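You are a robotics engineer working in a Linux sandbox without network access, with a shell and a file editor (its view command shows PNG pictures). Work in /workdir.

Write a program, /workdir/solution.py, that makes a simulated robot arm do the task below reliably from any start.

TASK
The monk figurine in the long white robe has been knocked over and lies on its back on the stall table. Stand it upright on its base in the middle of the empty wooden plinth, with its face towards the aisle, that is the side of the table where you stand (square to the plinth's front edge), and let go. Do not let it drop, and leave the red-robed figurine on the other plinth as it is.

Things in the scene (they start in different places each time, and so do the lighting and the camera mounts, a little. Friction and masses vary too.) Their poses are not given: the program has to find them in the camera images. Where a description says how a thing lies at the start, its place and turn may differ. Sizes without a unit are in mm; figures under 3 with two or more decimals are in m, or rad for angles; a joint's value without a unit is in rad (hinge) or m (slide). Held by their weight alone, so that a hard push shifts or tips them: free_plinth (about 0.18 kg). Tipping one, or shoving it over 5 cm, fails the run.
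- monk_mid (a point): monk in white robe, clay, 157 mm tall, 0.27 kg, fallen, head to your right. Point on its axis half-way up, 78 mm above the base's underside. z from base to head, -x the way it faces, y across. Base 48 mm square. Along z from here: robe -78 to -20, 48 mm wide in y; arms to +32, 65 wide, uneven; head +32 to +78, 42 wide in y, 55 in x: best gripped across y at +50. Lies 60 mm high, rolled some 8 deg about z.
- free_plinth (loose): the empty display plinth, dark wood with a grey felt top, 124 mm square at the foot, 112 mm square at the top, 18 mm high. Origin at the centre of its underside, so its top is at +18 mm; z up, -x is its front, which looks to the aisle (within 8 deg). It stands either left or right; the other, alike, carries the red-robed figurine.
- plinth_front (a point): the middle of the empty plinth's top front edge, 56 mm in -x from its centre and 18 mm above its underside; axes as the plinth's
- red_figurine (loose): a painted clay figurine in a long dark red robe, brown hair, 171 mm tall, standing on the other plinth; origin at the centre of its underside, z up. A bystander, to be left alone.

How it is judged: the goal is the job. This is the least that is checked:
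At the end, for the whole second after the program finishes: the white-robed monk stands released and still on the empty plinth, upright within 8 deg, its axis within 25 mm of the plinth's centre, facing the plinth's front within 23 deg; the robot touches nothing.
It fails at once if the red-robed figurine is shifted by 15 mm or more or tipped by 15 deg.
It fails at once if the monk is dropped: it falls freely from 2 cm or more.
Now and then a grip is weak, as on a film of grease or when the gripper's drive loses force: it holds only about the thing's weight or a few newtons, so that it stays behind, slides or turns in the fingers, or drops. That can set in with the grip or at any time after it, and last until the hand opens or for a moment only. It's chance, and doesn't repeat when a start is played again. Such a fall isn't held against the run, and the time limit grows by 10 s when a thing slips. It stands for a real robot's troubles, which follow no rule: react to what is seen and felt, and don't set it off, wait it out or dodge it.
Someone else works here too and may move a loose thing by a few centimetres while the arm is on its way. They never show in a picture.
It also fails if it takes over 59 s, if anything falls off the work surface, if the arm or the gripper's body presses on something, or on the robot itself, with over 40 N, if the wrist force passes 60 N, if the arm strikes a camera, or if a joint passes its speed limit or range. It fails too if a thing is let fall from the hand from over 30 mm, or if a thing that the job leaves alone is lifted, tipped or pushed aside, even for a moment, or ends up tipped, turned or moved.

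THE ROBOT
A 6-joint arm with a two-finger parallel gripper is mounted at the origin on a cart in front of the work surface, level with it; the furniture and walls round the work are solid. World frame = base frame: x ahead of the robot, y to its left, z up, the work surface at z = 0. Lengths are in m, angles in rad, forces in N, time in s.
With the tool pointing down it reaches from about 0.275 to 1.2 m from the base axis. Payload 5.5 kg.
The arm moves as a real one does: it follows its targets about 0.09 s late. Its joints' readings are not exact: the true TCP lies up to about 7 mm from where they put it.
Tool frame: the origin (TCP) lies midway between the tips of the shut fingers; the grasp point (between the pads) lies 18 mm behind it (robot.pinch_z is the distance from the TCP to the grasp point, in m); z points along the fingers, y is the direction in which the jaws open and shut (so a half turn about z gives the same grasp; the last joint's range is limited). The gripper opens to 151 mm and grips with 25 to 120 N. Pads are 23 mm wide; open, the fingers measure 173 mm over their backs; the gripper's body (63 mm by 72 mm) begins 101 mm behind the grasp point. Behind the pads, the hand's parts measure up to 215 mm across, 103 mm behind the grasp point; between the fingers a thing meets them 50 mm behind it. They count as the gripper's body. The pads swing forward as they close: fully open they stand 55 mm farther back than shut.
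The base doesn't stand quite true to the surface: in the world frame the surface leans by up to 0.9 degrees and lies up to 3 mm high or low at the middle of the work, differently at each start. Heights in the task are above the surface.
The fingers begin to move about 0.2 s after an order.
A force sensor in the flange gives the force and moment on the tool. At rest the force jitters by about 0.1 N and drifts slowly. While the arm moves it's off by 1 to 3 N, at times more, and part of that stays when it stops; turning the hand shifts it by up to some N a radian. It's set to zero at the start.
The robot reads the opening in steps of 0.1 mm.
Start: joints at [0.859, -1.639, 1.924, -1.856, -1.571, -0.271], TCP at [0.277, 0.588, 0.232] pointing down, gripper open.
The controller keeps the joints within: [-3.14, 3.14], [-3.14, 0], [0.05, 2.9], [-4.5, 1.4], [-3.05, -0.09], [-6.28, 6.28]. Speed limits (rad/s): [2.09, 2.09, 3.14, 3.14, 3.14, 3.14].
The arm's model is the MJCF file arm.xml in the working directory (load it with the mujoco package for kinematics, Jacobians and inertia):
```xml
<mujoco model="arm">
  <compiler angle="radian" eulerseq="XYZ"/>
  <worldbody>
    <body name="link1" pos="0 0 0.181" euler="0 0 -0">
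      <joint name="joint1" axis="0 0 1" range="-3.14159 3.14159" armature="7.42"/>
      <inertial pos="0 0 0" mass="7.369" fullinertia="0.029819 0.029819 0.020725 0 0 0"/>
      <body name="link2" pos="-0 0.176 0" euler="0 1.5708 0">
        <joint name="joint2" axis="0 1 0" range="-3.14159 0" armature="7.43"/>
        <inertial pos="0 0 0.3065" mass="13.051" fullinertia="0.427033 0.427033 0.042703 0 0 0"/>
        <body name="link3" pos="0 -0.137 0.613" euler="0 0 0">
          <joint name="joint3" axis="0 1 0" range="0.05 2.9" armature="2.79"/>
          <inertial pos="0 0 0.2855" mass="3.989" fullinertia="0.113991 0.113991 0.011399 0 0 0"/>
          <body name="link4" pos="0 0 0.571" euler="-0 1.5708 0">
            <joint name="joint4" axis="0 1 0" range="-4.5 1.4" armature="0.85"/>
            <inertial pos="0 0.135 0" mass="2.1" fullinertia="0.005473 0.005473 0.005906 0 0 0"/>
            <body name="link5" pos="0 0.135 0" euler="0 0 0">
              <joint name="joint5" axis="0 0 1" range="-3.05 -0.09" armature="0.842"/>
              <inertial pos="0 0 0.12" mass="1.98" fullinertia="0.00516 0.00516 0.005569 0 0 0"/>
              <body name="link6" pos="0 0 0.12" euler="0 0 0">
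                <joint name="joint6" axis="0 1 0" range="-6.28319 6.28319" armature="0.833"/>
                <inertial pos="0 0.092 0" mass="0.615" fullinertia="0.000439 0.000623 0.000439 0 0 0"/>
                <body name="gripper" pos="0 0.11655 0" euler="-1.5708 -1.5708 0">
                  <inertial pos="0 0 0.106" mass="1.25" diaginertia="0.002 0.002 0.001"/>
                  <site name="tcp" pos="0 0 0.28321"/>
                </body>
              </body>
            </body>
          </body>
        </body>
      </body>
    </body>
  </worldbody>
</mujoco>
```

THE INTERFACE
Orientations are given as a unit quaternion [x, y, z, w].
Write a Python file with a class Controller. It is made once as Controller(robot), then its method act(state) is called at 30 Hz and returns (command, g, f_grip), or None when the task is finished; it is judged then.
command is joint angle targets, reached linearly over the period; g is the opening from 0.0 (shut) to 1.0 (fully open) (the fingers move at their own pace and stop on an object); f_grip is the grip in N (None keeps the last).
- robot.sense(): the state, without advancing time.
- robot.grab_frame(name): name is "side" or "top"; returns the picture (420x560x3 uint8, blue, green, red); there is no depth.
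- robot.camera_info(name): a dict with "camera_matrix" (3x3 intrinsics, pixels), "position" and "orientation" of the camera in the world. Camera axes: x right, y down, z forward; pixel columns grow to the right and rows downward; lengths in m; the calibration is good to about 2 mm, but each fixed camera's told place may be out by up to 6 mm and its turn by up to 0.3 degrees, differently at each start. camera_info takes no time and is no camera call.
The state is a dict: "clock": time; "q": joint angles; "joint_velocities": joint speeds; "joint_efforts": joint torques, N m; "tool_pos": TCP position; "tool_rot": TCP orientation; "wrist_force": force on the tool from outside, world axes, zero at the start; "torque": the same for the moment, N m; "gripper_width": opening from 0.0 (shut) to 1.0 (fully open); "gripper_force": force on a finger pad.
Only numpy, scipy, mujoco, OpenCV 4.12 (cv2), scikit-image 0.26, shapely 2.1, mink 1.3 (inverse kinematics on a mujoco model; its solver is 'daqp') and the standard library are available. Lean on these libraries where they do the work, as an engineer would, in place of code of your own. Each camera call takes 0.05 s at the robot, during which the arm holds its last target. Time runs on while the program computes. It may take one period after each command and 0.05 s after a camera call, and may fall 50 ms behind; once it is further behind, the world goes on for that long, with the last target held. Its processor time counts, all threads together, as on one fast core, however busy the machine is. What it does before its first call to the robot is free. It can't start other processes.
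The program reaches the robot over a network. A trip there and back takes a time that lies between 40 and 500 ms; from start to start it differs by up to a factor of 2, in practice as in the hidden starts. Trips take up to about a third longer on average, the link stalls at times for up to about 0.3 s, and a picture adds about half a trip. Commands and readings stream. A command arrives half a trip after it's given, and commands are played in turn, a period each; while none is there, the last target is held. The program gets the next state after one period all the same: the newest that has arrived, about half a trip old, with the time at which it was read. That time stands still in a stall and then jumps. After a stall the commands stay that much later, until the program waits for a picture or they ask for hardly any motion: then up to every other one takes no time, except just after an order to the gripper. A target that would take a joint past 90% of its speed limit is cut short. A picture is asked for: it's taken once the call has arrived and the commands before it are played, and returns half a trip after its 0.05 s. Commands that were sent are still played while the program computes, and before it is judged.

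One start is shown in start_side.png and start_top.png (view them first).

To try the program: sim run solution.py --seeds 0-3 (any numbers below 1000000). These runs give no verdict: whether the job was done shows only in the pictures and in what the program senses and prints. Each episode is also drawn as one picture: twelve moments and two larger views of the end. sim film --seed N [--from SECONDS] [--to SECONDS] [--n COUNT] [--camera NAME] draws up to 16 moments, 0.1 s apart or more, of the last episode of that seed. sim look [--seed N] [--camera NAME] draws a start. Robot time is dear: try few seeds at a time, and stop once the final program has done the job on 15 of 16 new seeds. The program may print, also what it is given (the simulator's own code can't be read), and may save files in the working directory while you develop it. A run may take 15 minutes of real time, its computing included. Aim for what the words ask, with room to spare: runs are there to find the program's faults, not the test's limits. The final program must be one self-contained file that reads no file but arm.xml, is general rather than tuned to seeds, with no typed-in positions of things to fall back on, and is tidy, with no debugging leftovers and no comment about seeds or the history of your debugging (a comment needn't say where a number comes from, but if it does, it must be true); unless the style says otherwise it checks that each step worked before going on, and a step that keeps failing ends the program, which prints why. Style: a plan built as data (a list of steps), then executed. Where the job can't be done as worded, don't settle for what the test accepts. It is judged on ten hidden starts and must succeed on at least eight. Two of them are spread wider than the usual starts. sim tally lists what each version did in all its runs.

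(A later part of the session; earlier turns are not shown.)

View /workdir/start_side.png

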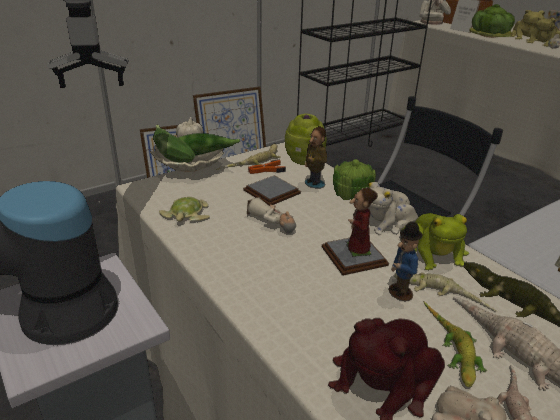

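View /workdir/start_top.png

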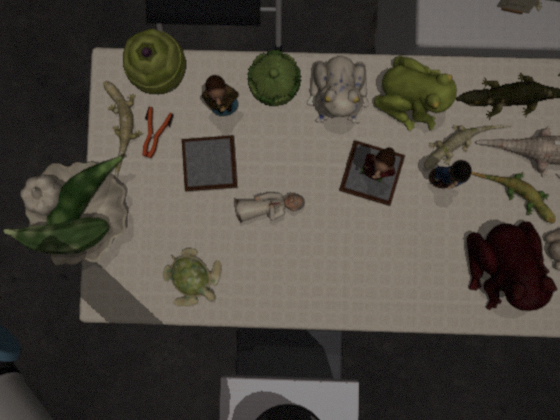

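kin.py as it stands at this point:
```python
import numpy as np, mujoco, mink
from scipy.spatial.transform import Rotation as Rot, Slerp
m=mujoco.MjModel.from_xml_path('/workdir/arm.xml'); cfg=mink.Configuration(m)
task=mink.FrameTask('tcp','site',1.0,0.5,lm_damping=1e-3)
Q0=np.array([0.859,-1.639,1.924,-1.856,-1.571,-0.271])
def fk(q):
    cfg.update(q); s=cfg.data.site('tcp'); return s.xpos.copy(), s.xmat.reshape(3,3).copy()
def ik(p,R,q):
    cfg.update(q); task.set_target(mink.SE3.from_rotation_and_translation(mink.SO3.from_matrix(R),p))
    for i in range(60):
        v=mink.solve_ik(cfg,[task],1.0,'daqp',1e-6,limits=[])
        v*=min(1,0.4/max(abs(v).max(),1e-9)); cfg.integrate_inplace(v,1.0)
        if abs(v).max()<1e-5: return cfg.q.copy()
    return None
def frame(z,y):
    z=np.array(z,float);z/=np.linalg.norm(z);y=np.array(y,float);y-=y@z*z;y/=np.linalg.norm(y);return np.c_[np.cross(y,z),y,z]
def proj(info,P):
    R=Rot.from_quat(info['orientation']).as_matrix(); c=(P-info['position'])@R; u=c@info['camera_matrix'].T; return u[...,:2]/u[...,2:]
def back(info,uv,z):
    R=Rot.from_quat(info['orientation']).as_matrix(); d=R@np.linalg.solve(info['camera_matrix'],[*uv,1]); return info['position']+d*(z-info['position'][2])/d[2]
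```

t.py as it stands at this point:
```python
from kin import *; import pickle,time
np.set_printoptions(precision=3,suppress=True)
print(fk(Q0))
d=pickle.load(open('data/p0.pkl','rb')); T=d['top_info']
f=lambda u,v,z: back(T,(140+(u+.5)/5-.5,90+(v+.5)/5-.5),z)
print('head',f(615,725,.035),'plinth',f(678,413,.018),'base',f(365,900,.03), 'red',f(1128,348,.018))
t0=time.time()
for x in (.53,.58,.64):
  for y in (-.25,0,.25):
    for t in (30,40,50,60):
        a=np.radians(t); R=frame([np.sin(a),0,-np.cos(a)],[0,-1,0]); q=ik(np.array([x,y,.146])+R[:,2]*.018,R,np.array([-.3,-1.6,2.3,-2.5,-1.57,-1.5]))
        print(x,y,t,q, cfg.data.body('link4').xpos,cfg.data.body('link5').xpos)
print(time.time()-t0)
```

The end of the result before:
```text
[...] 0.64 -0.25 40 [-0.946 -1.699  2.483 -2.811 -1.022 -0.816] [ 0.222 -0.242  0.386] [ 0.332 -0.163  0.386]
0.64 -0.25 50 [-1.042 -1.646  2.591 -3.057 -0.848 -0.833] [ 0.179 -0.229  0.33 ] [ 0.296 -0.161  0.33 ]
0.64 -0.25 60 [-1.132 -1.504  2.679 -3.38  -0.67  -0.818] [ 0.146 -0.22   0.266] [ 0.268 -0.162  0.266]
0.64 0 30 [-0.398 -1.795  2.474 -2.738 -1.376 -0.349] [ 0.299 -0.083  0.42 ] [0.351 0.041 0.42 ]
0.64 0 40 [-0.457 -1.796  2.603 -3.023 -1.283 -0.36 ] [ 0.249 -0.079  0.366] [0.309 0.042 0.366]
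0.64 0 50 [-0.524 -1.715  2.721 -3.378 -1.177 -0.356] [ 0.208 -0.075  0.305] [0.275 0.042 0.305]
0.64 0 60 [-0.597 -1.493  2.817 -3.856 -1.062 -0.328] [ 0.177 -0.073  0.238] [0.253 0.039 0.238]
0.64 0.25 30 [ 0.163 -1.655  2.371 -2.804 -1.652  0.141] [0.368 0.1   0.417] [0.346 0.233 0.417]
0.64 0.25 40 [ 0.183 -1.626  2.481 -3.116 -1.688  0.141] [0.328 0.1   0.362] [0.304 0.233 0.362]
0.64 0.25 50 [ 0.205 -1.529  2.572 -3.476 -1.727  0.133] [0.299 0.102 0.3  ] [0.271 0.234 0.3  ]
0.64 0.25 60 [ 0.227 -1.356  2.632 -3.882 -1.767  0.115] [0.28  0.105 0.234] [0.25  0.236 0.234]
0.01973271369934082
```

```bash
cd /workdir; cat kin.py > exp1.py; cat >> exp1.py <<'E'
import pickle
class Controller:
    def __init__(s,r): s.r=r; s.gen=s.run(); s.q=Q0.copy(); s.g=1.0; s.f=80; s.log=[]; s.pics=[]; s.tag=''
    def act(s,st):
        s.st=st; s.log.append((s.tag,s.q.copy(),s.g,st))
        try: next(s.gen)
        except StopIteration:
            pickle.dump((s.log,s.pics),open('/workdir/data/e1.pkl','wb')); return None
        return s.q,s.g,s.f
    def wait(s,t):
        for _ in range(int(t*30)): yield
    def mv(s,p,R,T):
        p0,R0=fk(s.q); sl=Slerp([0,1],Rot.from_matrix([R0,R])); n=int(T*30)
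        for i in range(1,n+1):
            u=.5-.5*np.cos(np.pi*i/n); s.q=ik(p0+(p-p0)*u,sl(u).as_matrix(),s.q); yield
    def mj(s,q,T):
        q0=s.q.copy(); n=int(T*30)
        for i in range(1,n+1):
            s.q=q0+(q-q0)*(.5-.5*np.cos(np.pi*i/n)); yield
    def snap(s,tag,cams=('top','side')):
        yield from s.wait(.2)
        d={n:s.r.grab_frame(n) for n in cams}; d.update(tag=tag,q=s.q.copy(),st=s.r.sense(),info={n:s.r.camera_info(n) for n in ('top','side')}); s.pics.append(d)
    def run(s):
        yield from s.snap('start')
        head=np.array([.497,.082,.033]); h=head-[.418,.195,.033]; h/=np.linalg.norm(h); Z=np.array([0,0,1.])
        M=np.c_[-Z,np.cross(h,-Z),h]; ph=np.radians(50); G=frame([np.cos(ph),0,-np.sin(ph)],[0,1,0]); R=M@G
        p=head+R[:,2]*.015; s.g=.55
        yield from s.mv(fk(s.q)[0]+[0,0,.08],fk(s.q)[1],.6)
        yield from s.mv(p-R[:,2]*.08+Z*.18,R,2.5)
        yield from s.mv(p-R[:,2]*.08,R,1.2); yield from s.snap('pre')
        yield from s.mv(p,R,1.5); yield from s.snap('at'); s.tag='close'
        s.g=0; yield from s.wait(1.2); yield from s.snap('closed'); s.tag='lift'
        yield from s.mv(p+Z*.05,R,1); yield from s.snap('lifted')
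        yield from s.mv(p+Z*.4,R,1.2)
        I=s.r.camera_info('side'); C=Rot.from_quat(I['orientation']).as_matrix()
        Rc=frame(C[:,1],R[:,1]); Rc=frame(C[:,1]+.3*C[:,2],R[:,1]); pc=I['position']+C[:,2]*.42-C[:,1]*.03
        yield from s.mv(pc,Rc,3); s.tag='spin'; qa=s.q.copy(); sg=-np.sign(qa[5])
        for k in range(12):
            q=qa.copy(); q[5]+=sg*k*np.pi/6
            yield from s.mj(q,.5); yield from s.snap('spin',('side',))
        yield from s.mj(qa,3.3)
        pl=np.array([.639,.055,.018]); M=Rot.from_euler('z',-.12).as_matrix(); R=M@G; p=pl+Z*.132+R[:,2]*.015
        s.tag='carry'
        yield from s.mv(p+Z*.3,R,3.); yield from s.mv(p+Z*.025,R,1.5); yield from s.snap('hover'); s.tag='down'
        yield from s.wait(.3); f0=s.st['wrist_force'][2]
        for i in range(200):
            z=.025-i*.006/30; s.q=ik(p+Z*z,R,s.q); yield
            if s.st['wrist_force'][2]-f0>3: break
        print('z',z); s.tag='touch'; yield from s.wait(.5); yield from s.snap('touch')
        s.g=.55; s.tag='open'; yield from s.wait(1); yield from s.mv(p+Z*z-R[:,2]*.1,R,1); yield from s.snap('rel')
        s.g=1; yield from s.wait(1);yield from s.snap('open')
E
sim run exp1.py --seeds 0
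```

```text
seed 0: ran (47.2 s, 0.07 s of it while the program computed)
  peaks (forces smoothed over 0.04 s; joint_speed as a share of its limit): {'wrist_N': 8.42, 'joint_speed': 0.87}
  printed:
    z 0.008800000000000002
seed 0 drawn, picture: /workdir/pics/film_3_0.png
1 run
```

View /workdir/pics/film_3_0.png

```bash
cd /workdir; cat > t.py <<'E'
from kin import *; import pickle,cv2
np.set_printoptions(precision=3,suppress=True,linewidth=150)
log,pics=pickle.load(open('data/e1.pkl','rb'))
sp=[p['side'][60:380,140:420] for p in pics if p['tag']=='spin']
cv2.imwrite('a.png',cv2.resize(np.vstack([np.hstack(sp[i*4:i*4+4]) for i in range(3)]),None,fx=1.7,fy=1.7,interpolation=cv2.INTER_CUBIC))
o=[]
for p in pics:
    if p['tag'] in('spin','start'): continue
    r=[]
    for n in('top','side'):
        u=proj(p['info'][n],p['st']['tool_pos']); c=u.astype(int); im=cv2.resize(p[n][c[1]-60:c[1]+60,c[0]-60:c[0]+60],None,fx=4,fy=4,interpolation=cv2.INTER_CUBIC)
        cv2.circle(im,tuple(((u-c+60.5)*4).astype(int)),3,(0,255,255),-1); cv2.putText(im,p['tag'],(5,20),0,.7,(255,255,0)); r.append(im)
    o.append(np.vstack(r)); print(p['tag'],p['st']['wrist_force'],p['st']['torque'],p['st']['gripper_width']*151,p['st']['gripper_force'])
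cv2.imwrite('b.png',np.vstack([np.hstack(o[:4]),np.hstack(o[4:8])]))
for i,(t,q,g,st) in enumerate(log):
    if t in('close','lift','down','touch','open') and i%3==0 or t=='touch': print(t,round(st['clock'],2),fk(q)[0][2].round(4),st['tool_pos'][2].round(4),st['wrist_force'],st['torque'],round(st['gripper_width']*151,1),round(st['gripper_force'],1)) if not(t=='lift' and fk(q)[0][2]>.1) else 0
E
python t.py
```

View /workdir/a.png

View /workdir/b.png

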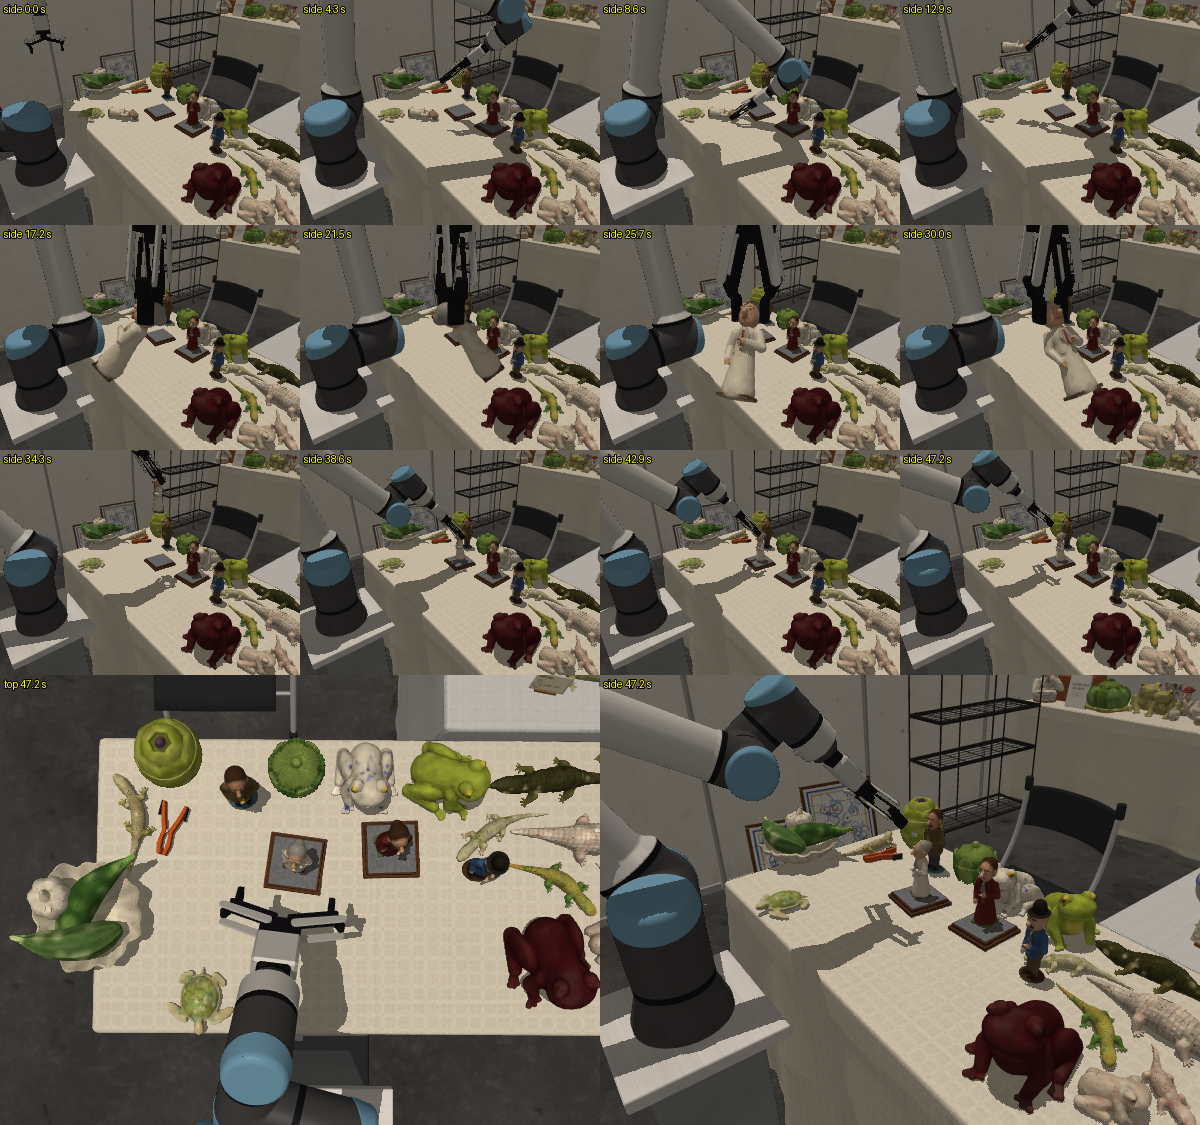

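```text
pre [-7.264 -5.213  7.619] [-1.993 -1.105  0.242] 83.05000000000001 0.0
at [-7.064 -5.415  7.491] [-2.003 -1.119  0.241] 83.05000000000001 0.0
closed [-7.018 -5.464 15.825] [0.003 0.363 0.255] 34.49769230769231 81.48605842608958
lifted [-7.557 -5.442  4.691] [-2.669 -1.592  0.246] 34.38153846153846 82.30849860236049
hover [ -8.963 -10.68   -7.59 ] [ 0.049  2.898 -0.275] 34.38153846153846 82.55701211281121
touch [ -9.016 -11.061   2.1  ] [-0.401  0.699 -0.452] 34.38153846153846 83.37450569495559
rel [ -8.53  -10.797  -5.747] [-0.028  2.354 -0.283] 83.05000000000001 0.0
open [ -8.625 -10.723  -5.88 ] [-0.031  2.322 -0.28 ] 151.0 0.0
close 8.11 0.0234 0.0233 [-6.854 -5.46   7.194] [-2.006 -1.111  0.239] 83.1 0.0
close 8.22 0.0234 0.0234 [-7.106 -5.488  7.47 ] [-2.002 -1.108  0.238] 83.1 0.0
close 8.3 0.0234 0.0234 [-6.823 -5.341  7.147] [-2.002 -1.113  0.245] 83.1 0.0
close 8.42 0.0234 0.0234 [-7.021 -5.205  7.163] [-2.007 -1.12   0.239] 75.4 0.0
close 8.51 0.0234 0.0234 [-7.097 -5.212  7.079] [-2.019 -1.119  0.23 ] 60.7 0.0
close 8.6 0.0234 0.0234 [-7.103 -5.321  7.394] [-2.008 -1.111  0.238] 46.0 0.0
close 8.72 0.0234 0.0237 [-7.04  -5.542 15.992] [0.048 0.392 0.257] 34.5 81.5
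close 8.81 0.0234 0.0237 [-7.009 -5.592 15.91 ] [0.016 0.366 0.268] 34.5 81.5
close 8.92 0.0234 0.0237 [-7.118 -5.552 15.723] [0.006 0.358 0.249] 34.5 81.5
close 9.01 0.0234 0.0237 [-7.016 -5.411 15.732] [0.008 0.352 0.26 ] 34.5 81.5
close 9.1 0.0234 0.0237 [-7.044 -5.248 15.815] [0.003 0.361 0.255] 34.5 81.5
close 9.21 0.0234 0.0237 [-7.174 -5.632 15.72 ] [0.006 0.357 0.26 ] 34.5 81.5
close 9.29 0.0234 0.0237 [-6.833 -5.512 15.596] [0.007 0.363 0.25 ] 34.5 81.5
close 9.41 0.0234 0.0237 [-7.085 -5.379 15.805] [0.009 0.358 0.252] 34.5 81.5
lift 10.09 0.0246 0.0237 [-7.13  -5.545 15.914] [0.006 0.357 0.259] 34.5 81.5
lift 10.18 0.0281 0.0237 [-6.921 -5.534 15.327] [-0.047  0.307  0.243] 34.5 81.5
lift 10.28 0.0337 0.0242 [-6.933 -4.995  5.793] [-2.229 -1.377  0.135] 34.4 82.2
lift 10.39 0.0406 0.027 [-7.41  -4.843  4.692] [-2.427 -1.463  0.213] 34.4 82.2
lift 10.48 0.0484 0.0311 [-7.081 -5.072  4.714] [-2.631 -1.581  0.221] 34.4 82.3
lift 10.58 0.0561 0.0373 [-7.39  -5.373  4.77 ] [-2.723 -1.64   0.236] 34.4 82.3
lift 10.68 0.0631 0.0447 [-6.918 -5.262  5.442] [-2.663 -1.591  0.239] 34.4 82.3
lift 10.78 0.0686 0.0518 [-7.87  -5.571  5.238] [-2.646 -1.583  0.246] 34.4 82.3
lift 10.88 0.0721 0.0598 [-7.442 -5.289  5.502] [-2.625 -1.568  0.237] 34.4 82.3
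lift 10.97 0.0734 0.0653 [-7.205 -5.639  5.043] [-2.628 -1.579  0.243] 34.4 82.3
lift 11.08 0.0734 0.0702 [-7.457 -5.614  4.743] [-2.605 -1.55   0.243] 34.4 82.3
lift 11.18 0.0734 0.0727 [-7.554 -5.172  4.933] [-2.61  -1.562  0.246] 34.4 82.3
lift 11.85 0.0793 0.0733 [-7.741 -5.326  4.744] [-2.663 -1.598  0.241] 34.4 82.3
lift 11.95 0.0968 0.0733 [-7.408 -5.412  4.028] [-2.713 -1.626  0.239] 34.4 82.3
down 36.98 0.1635 0.1631 [ -8.8   -10.423  -7.384] [ 0.045  2.9   -0.281] 34.4 82.6
down 37.08 0.1635 0.1631 [ -8.644 -10.569  -7.505] [ 0.043  2.897 -0.271] 34.4 82.6
down 37.18 0.1635 0.1631 [ -8.763 -10.426  -7.525] [ 0.049  2.896 -0.268] 34.4 82.6
down 37.27 0.1631 0.1631 [ -8.751 -10.585  -7.579] [ 0.049  2.898 -0.272] 34.4 82.6
down 37.38 0.1625 0.1631 [ -8.45  -10.56   -7.412] [ 0.045  2.9   -0.271] 34.4 82.6
down 37.48 0.1619 0.163 [ -8.503 -10.588  -7.537] [ 0.034  2.876 -0.273] 34.4 82.6
down 37.58 0.1613 0.1625 [ -8.652 -10.732  -7.557] [ 0.04   2.89  -0.278] 34.4 82.6
down 37.68 0.1607 0.1618 [ -8.816 -10.755  -7.51 ] [ 0.038  2.892 -0.285] 34.4 82.6
down 37.77 0.1601 0.1613 [ -8.748 -10.869  -7.372] [ 0.037  2.893 -0.274] 34.4 82.6
down 37.88 0.1595 0.1606 [ -8.621 -10.744  -7.385] [ 0.035  2.888 -0.274] 34.4 82.6
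down 37.98 0.1589 0.1601 [ -8.516 -10.827  -7.444] [ 0.045  2.893 -0.279] 34.4 82.6
down 38.08 0.1583 0.1594 [ -8.796 -10.566  -7.373] [ 0.043  2.903 -0.277] 34.4 82.6
down 38.17 0.1577 0.1588 [ -8.532 -11.064  -7.531] [ 0.045  2.9   -0.285] 34.4 82.6
down 38.27 0.1571 0.1582 [ -8.375 -10.819  -7.812] [ 0.034  2.882 -0.279] 34.4 82.6
down 38.38 0.1565 0.1577 [ -8.302 -11.021  -7.607] [ 0.042  2.888 -0.274] 34.4 82.6
down 38.48 0.1559 0.157 [ -8.243 -10.817  -7.42 ] [ 0.037  2.887 -0.27 ] 34.4 82.6
down 38.58 0.1553 0.1565 [ -8.315 -10.682  -7.417] [ 0.042  2.883 -0.278] 34.4 82.6
down 38.67 0.1547 0.1559 [ -8.624 -10.622  -7.742] [ 0.046  2.894 -0.262] 34.4 82.6
down 38.77 0.1541 0.1553 [ -8.285 -10.74   -7.542] [ 0.042  2.899 -0.273] 34.4 82.6
down 38.88 0.1535 0.1547 [ -8.528 -10.613  -7.589] [ 0.045  2.896 -0.269] 34.4 82.6
down 38.96 0.1529 0.1541 [ -8.038 -10.353  -7.41 ] [ 0.05   2.888 -0.266] 34.4 82.6
down 39.06 0.1523 0.1536 [ -8.447 -10.493  -7.531] [ 0.041  2.896 -0.272] 34.4 82.6
down 39.18 0.1517 0.1528 [ -8.794 -10.361  -7.399] [ 0.056  2.894 -0.277] 34.4 82.6
down 39.27 0.1511 0.1522 [ -8.598 -10.479  -7.629] [ 0.043  2.893 -0.272] 34.4 82.6
down 39.38 0.1505 0.1516 [ -8.408 -10.488  -7.522] [ 0.049  2.892 -0.257] 34.4 82.6
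down 39.48 0.1499 0.1511 [ -8.753 -10.343  -7.284] [ 0.038  2.891 -0.269] 34.4 82.6
down 39.57 0.1493 0.1505 [ -8.61  -10.381  -7.694] [ 0.046  2.889 -0.275] 34.4 82.6
down 39.67 0.1487 0.1499 [ -8.518 -10.39   -7.216] [ 0.05   2.896 -0.266] 34.4 82.6
down 39.77 0.1481 0.1493 [ -8.672 -10.583  -7.156] [ 0.039  2.89  -0.272] 34.4 82.6
down 39.88 0.1475 0.1488 [ -8.536 -10.584  -5.117] [-0.08   2.325 -0.316] 34.4 82.8
touch 39.92 0.1473 0.1488 [ -8.458 -10.717  -3.423] [-0.145  1.99  -0.349] 34.4 82.9
touch 39.98 0.1473 0.1487 [ -8.714 -10.969  -2.328] [-0.21   1.659 -0.375] 34.4 83.0
touch 40.01 0.1473 0.1487 [ -8.831 -11.041  -1.348] [-0.263  1.441 -0.394] 34.4 83.1
touch 40.03 0.1473 0.1486 [ -8.783 -10.773  -0.818] [-0.291  1.274 -0.411] 34.4 83.1
touch 40.07 0.1473 0.1486 [ -8.983 -11.141   0.083] [-0.335  1.057 -0.433] 34.4 83.2
touch 40.11 0.1473 0.1485 [ -9.003 -11.148   1.573] [-0.388  0.768 -0.449] 34.4 83.3
touch 40.14 0.1473 0.1485 [ -8.827 -11.398   2.063] [-0.403  0.657 -0.455] 34.4 83.4
touch 40.17 0.1473 0.1485 [ -8.889 -11.126   2.379] [-0.408  0.648 -0.446] 34.4 83.4
touch 40.21 0.1473 0.1485 [ -8.955 -11.253   1.997] [-0.396  0.658 -0.447] 34.4 83.4
touch 40.23 0.1473 0.1485 [ -8.828 -11.213   2.019] [-0.397  0.665 -0.46 ] 34.4 83.4
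touch 40.26 0.1473 0.1485 [ -8.944 -11.31    2.078] [-0.406  0.676 -0.456] 34.4 83.4
touch 40.32 0.1473 0.1485 [ -9.052 -11.589   1.952] [-0.39   0.693 -0.446] 34.4 83.4
touch 40.35 0.1473 0.1485 [ -8.876 -11.476   1.807] [-0.398  0.692 -0.452] 34.4 83.4
touch 40.38 0.1473 0.1485 [ -9.044 -11.364   1.874] [-0.403  0.695 -0.458] 34.4 83.4
touch 40.4 0.1473 0.1485 [ -8.777 -11.277   1.902] [-0.401  0.695 -0.453] 34.4 83.4
touch 40.45 0.1473 0.1485 [ -9.095 -11.199   1.84 ] [-0.395  0.695 -0.454] 34.4 83.4
touch 40.48 0.1473 0.1485 [ -9.156 -11.39    2.021] [-0.401  0.701 -0.448] 34.4 83.4
touch 40.5 0.1473 0.1485 [ -9.057 -11.25    1.948] [-0.401  0.702 -0.455] 34.4 83.4
touch 40.52 0.1473 0.1485 [ -8.937 -11.143   1.83 ] [-0.408  0.699 -0.451] 34.4 83.4
touch 40.58 0.1473 0.1485 [ -8.66  -11.265   2.13 ] [-0.405  0.691 -0.449] 34.4 83.4
touch 40.61 0.1473 0.1485 [ -8.944 -11.409   1.757] [-0.399  0.702 -0.447] 34.4 83.4
open 41.24 0.1473 0.1485 [ -8.953 -11.037   2.059] [-0.402  0.703 -0.452] 34.4 83.4
open 41.34 0.1473 0.1485 [ -9.058 -11.167   1.848] [-0.403  0.7   -0.448] 34.4 83.4
open 41.44 0.1473 0.1485 [ -9.016 -10.973   1.986] [-0.4    0.703 -0.444] 34.4 83.4
open 41.54 0.1473 0.1485 [ -8.884 -11.259   2.166] [-0.394  0.695 -0.45 ] 34.4 83.4
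open 41.63 0.1473 0.1475 [ -8.605 -10.494  -5.944] [-0.062  2.397 -0.309] 47.4 0.1
open 41.74 0.1473 0.1473 [ -8.654 -10.579  -5.43 ] [-0.028  2.363 -0.279] 64.7 0.0
open 41.84 0.1473 0.1473 [ -8.842 -10.513  -5.369] [-0.032  2.362 -0.276] 80.7 0.0
open 41.93 0.1473 0.1473 [ -8.682 -10.544  -5.35 ] [-0.028  2.342 -0.279] 83.1 0.0
open 42.04 0.1473 0.1473 [ -8.42  -10.571  -5.58 ] [-0.03   2.352 -0.281] 83.1 0.0
open 42.14 0.1473 0.1473 [ -8.62  -10.498  -5.532] [-0.025  2.344 -0.278] 83.1 0.0
open 42.24 0.1481 0.1473 [ -8.442 -10.548  -5.605] [-0.026  2.351 -0.273] 83.1 0.0
open 42.33 0.1524 0.1473 [ -8.725 -10.765  -5.675] [-0.036  2.349 -0.273] 83.1 0.0
open 42.42 0.16 0.1474 [ -8.345 -10.708  -5.758] [-0.032  2.355 -0.28 ] 83.1 0.0
open 42.53 0.17 0.1495 [ -8.458 -10.932  -6.29 ] [-0.029  2.363 -0.28 ] 83.1 0.0
open 42.64 0.1816 0.1556 [ -7.606 -11.092  -6.399] [-0.018  2.338 -0.271] 83.1 0.0
open 42.75 0.1936 0.1651 [ -8.238 -10.616  -6.339] [-0.033  2.341 -0.279] 83.1 0.0
open 42.84 0.2048 0.1752 [ -7.459 -10.655  -5.723] [-0.033  2.343 -0.28 ] 83.1 0.0
open 42.92 0.2141 0.1851 [ -8.733 -10.974  -6.235] [-0.032  2.363 -0.279] 83.1 0.0
open 43.05 0.2206 0.1998 [ -8.069 -10.093  -5.425] [-0.028  2.348 -0.274] 83.1 0.0
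open 43.13 0.2237 0.2085 [ -8.857 -10.546  -5.489] [-0.027  2.342 -0.268] 83.1 0.0
open 43.25 0.2239 0.218 [ -8.871 -10.741  -5.089] [-0.022  2.358 -0.271] 83.1 0.0
open 43.34 0.2239 0.2225 [ -9.193 -10.723  -5.236] [-0.026  2.362 -0.289] 83.1 0.0
open 44.02 0.2239 0.2239 [ -8.716 -10.898  -5.627] [-0.015  2.347 -0.278] 83.1 0.0
open 44.12 0.2239 0.2239 [ -8.603 -10.828  -5.707] [-0.029  2.363 -0.282] 83.1 0.0
open 44.22 0.2239 0.2239 [ -8.491 -10.671  -5.859] [-0.022  2.355 -0.281] 83.1 0.0
open 44.32 0.2239 0.2239 [ -8.755 -10.706  -5.72 ] [-0.022  2.367 -0.279] 84.6 0.0
open 44.42 0.2239 0.2239 [ -9.007 -10.819  -5.453] [-0.02   2.369 -0.282] 100.0 0.0
open 44.52 0.2239 0.2239 [ -8.918 -10.519  -5.413] [-0.023  2.375 -0.275] 116.0 0.0
open 44.62 0.2239 0.2239 [ -8.487 -10.623  -5.711] [-0.025  2.339 -0.28 ] 131.6 0.0
open 44.73 0.2239 0.2239 [ -8.501 -10.856  -5.769] [-0.028  2.336 -0.279] 145.3 0.0
open 44.81 0.2239 0.2239 [ -8.706 -10.684  -5.537] [-0.039  2.323 -0.292] 150.9 0.0
open 44.91 0.2239 0.2239 [ -8.516 -10.663  -5.648] [-0.027  2.335 -0.283] 151.0 0.0
open 45.02 0.2239 0.2239 [ -8.604 -10.818  -5.768] [-0.026  2.325 -0.285] 151.0 0.0
open 45.12 0.2239 0.2239 [ -8.506 -10.613  -5.701] [-0.033  2.325 -0.277] 151.0 0.0
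```

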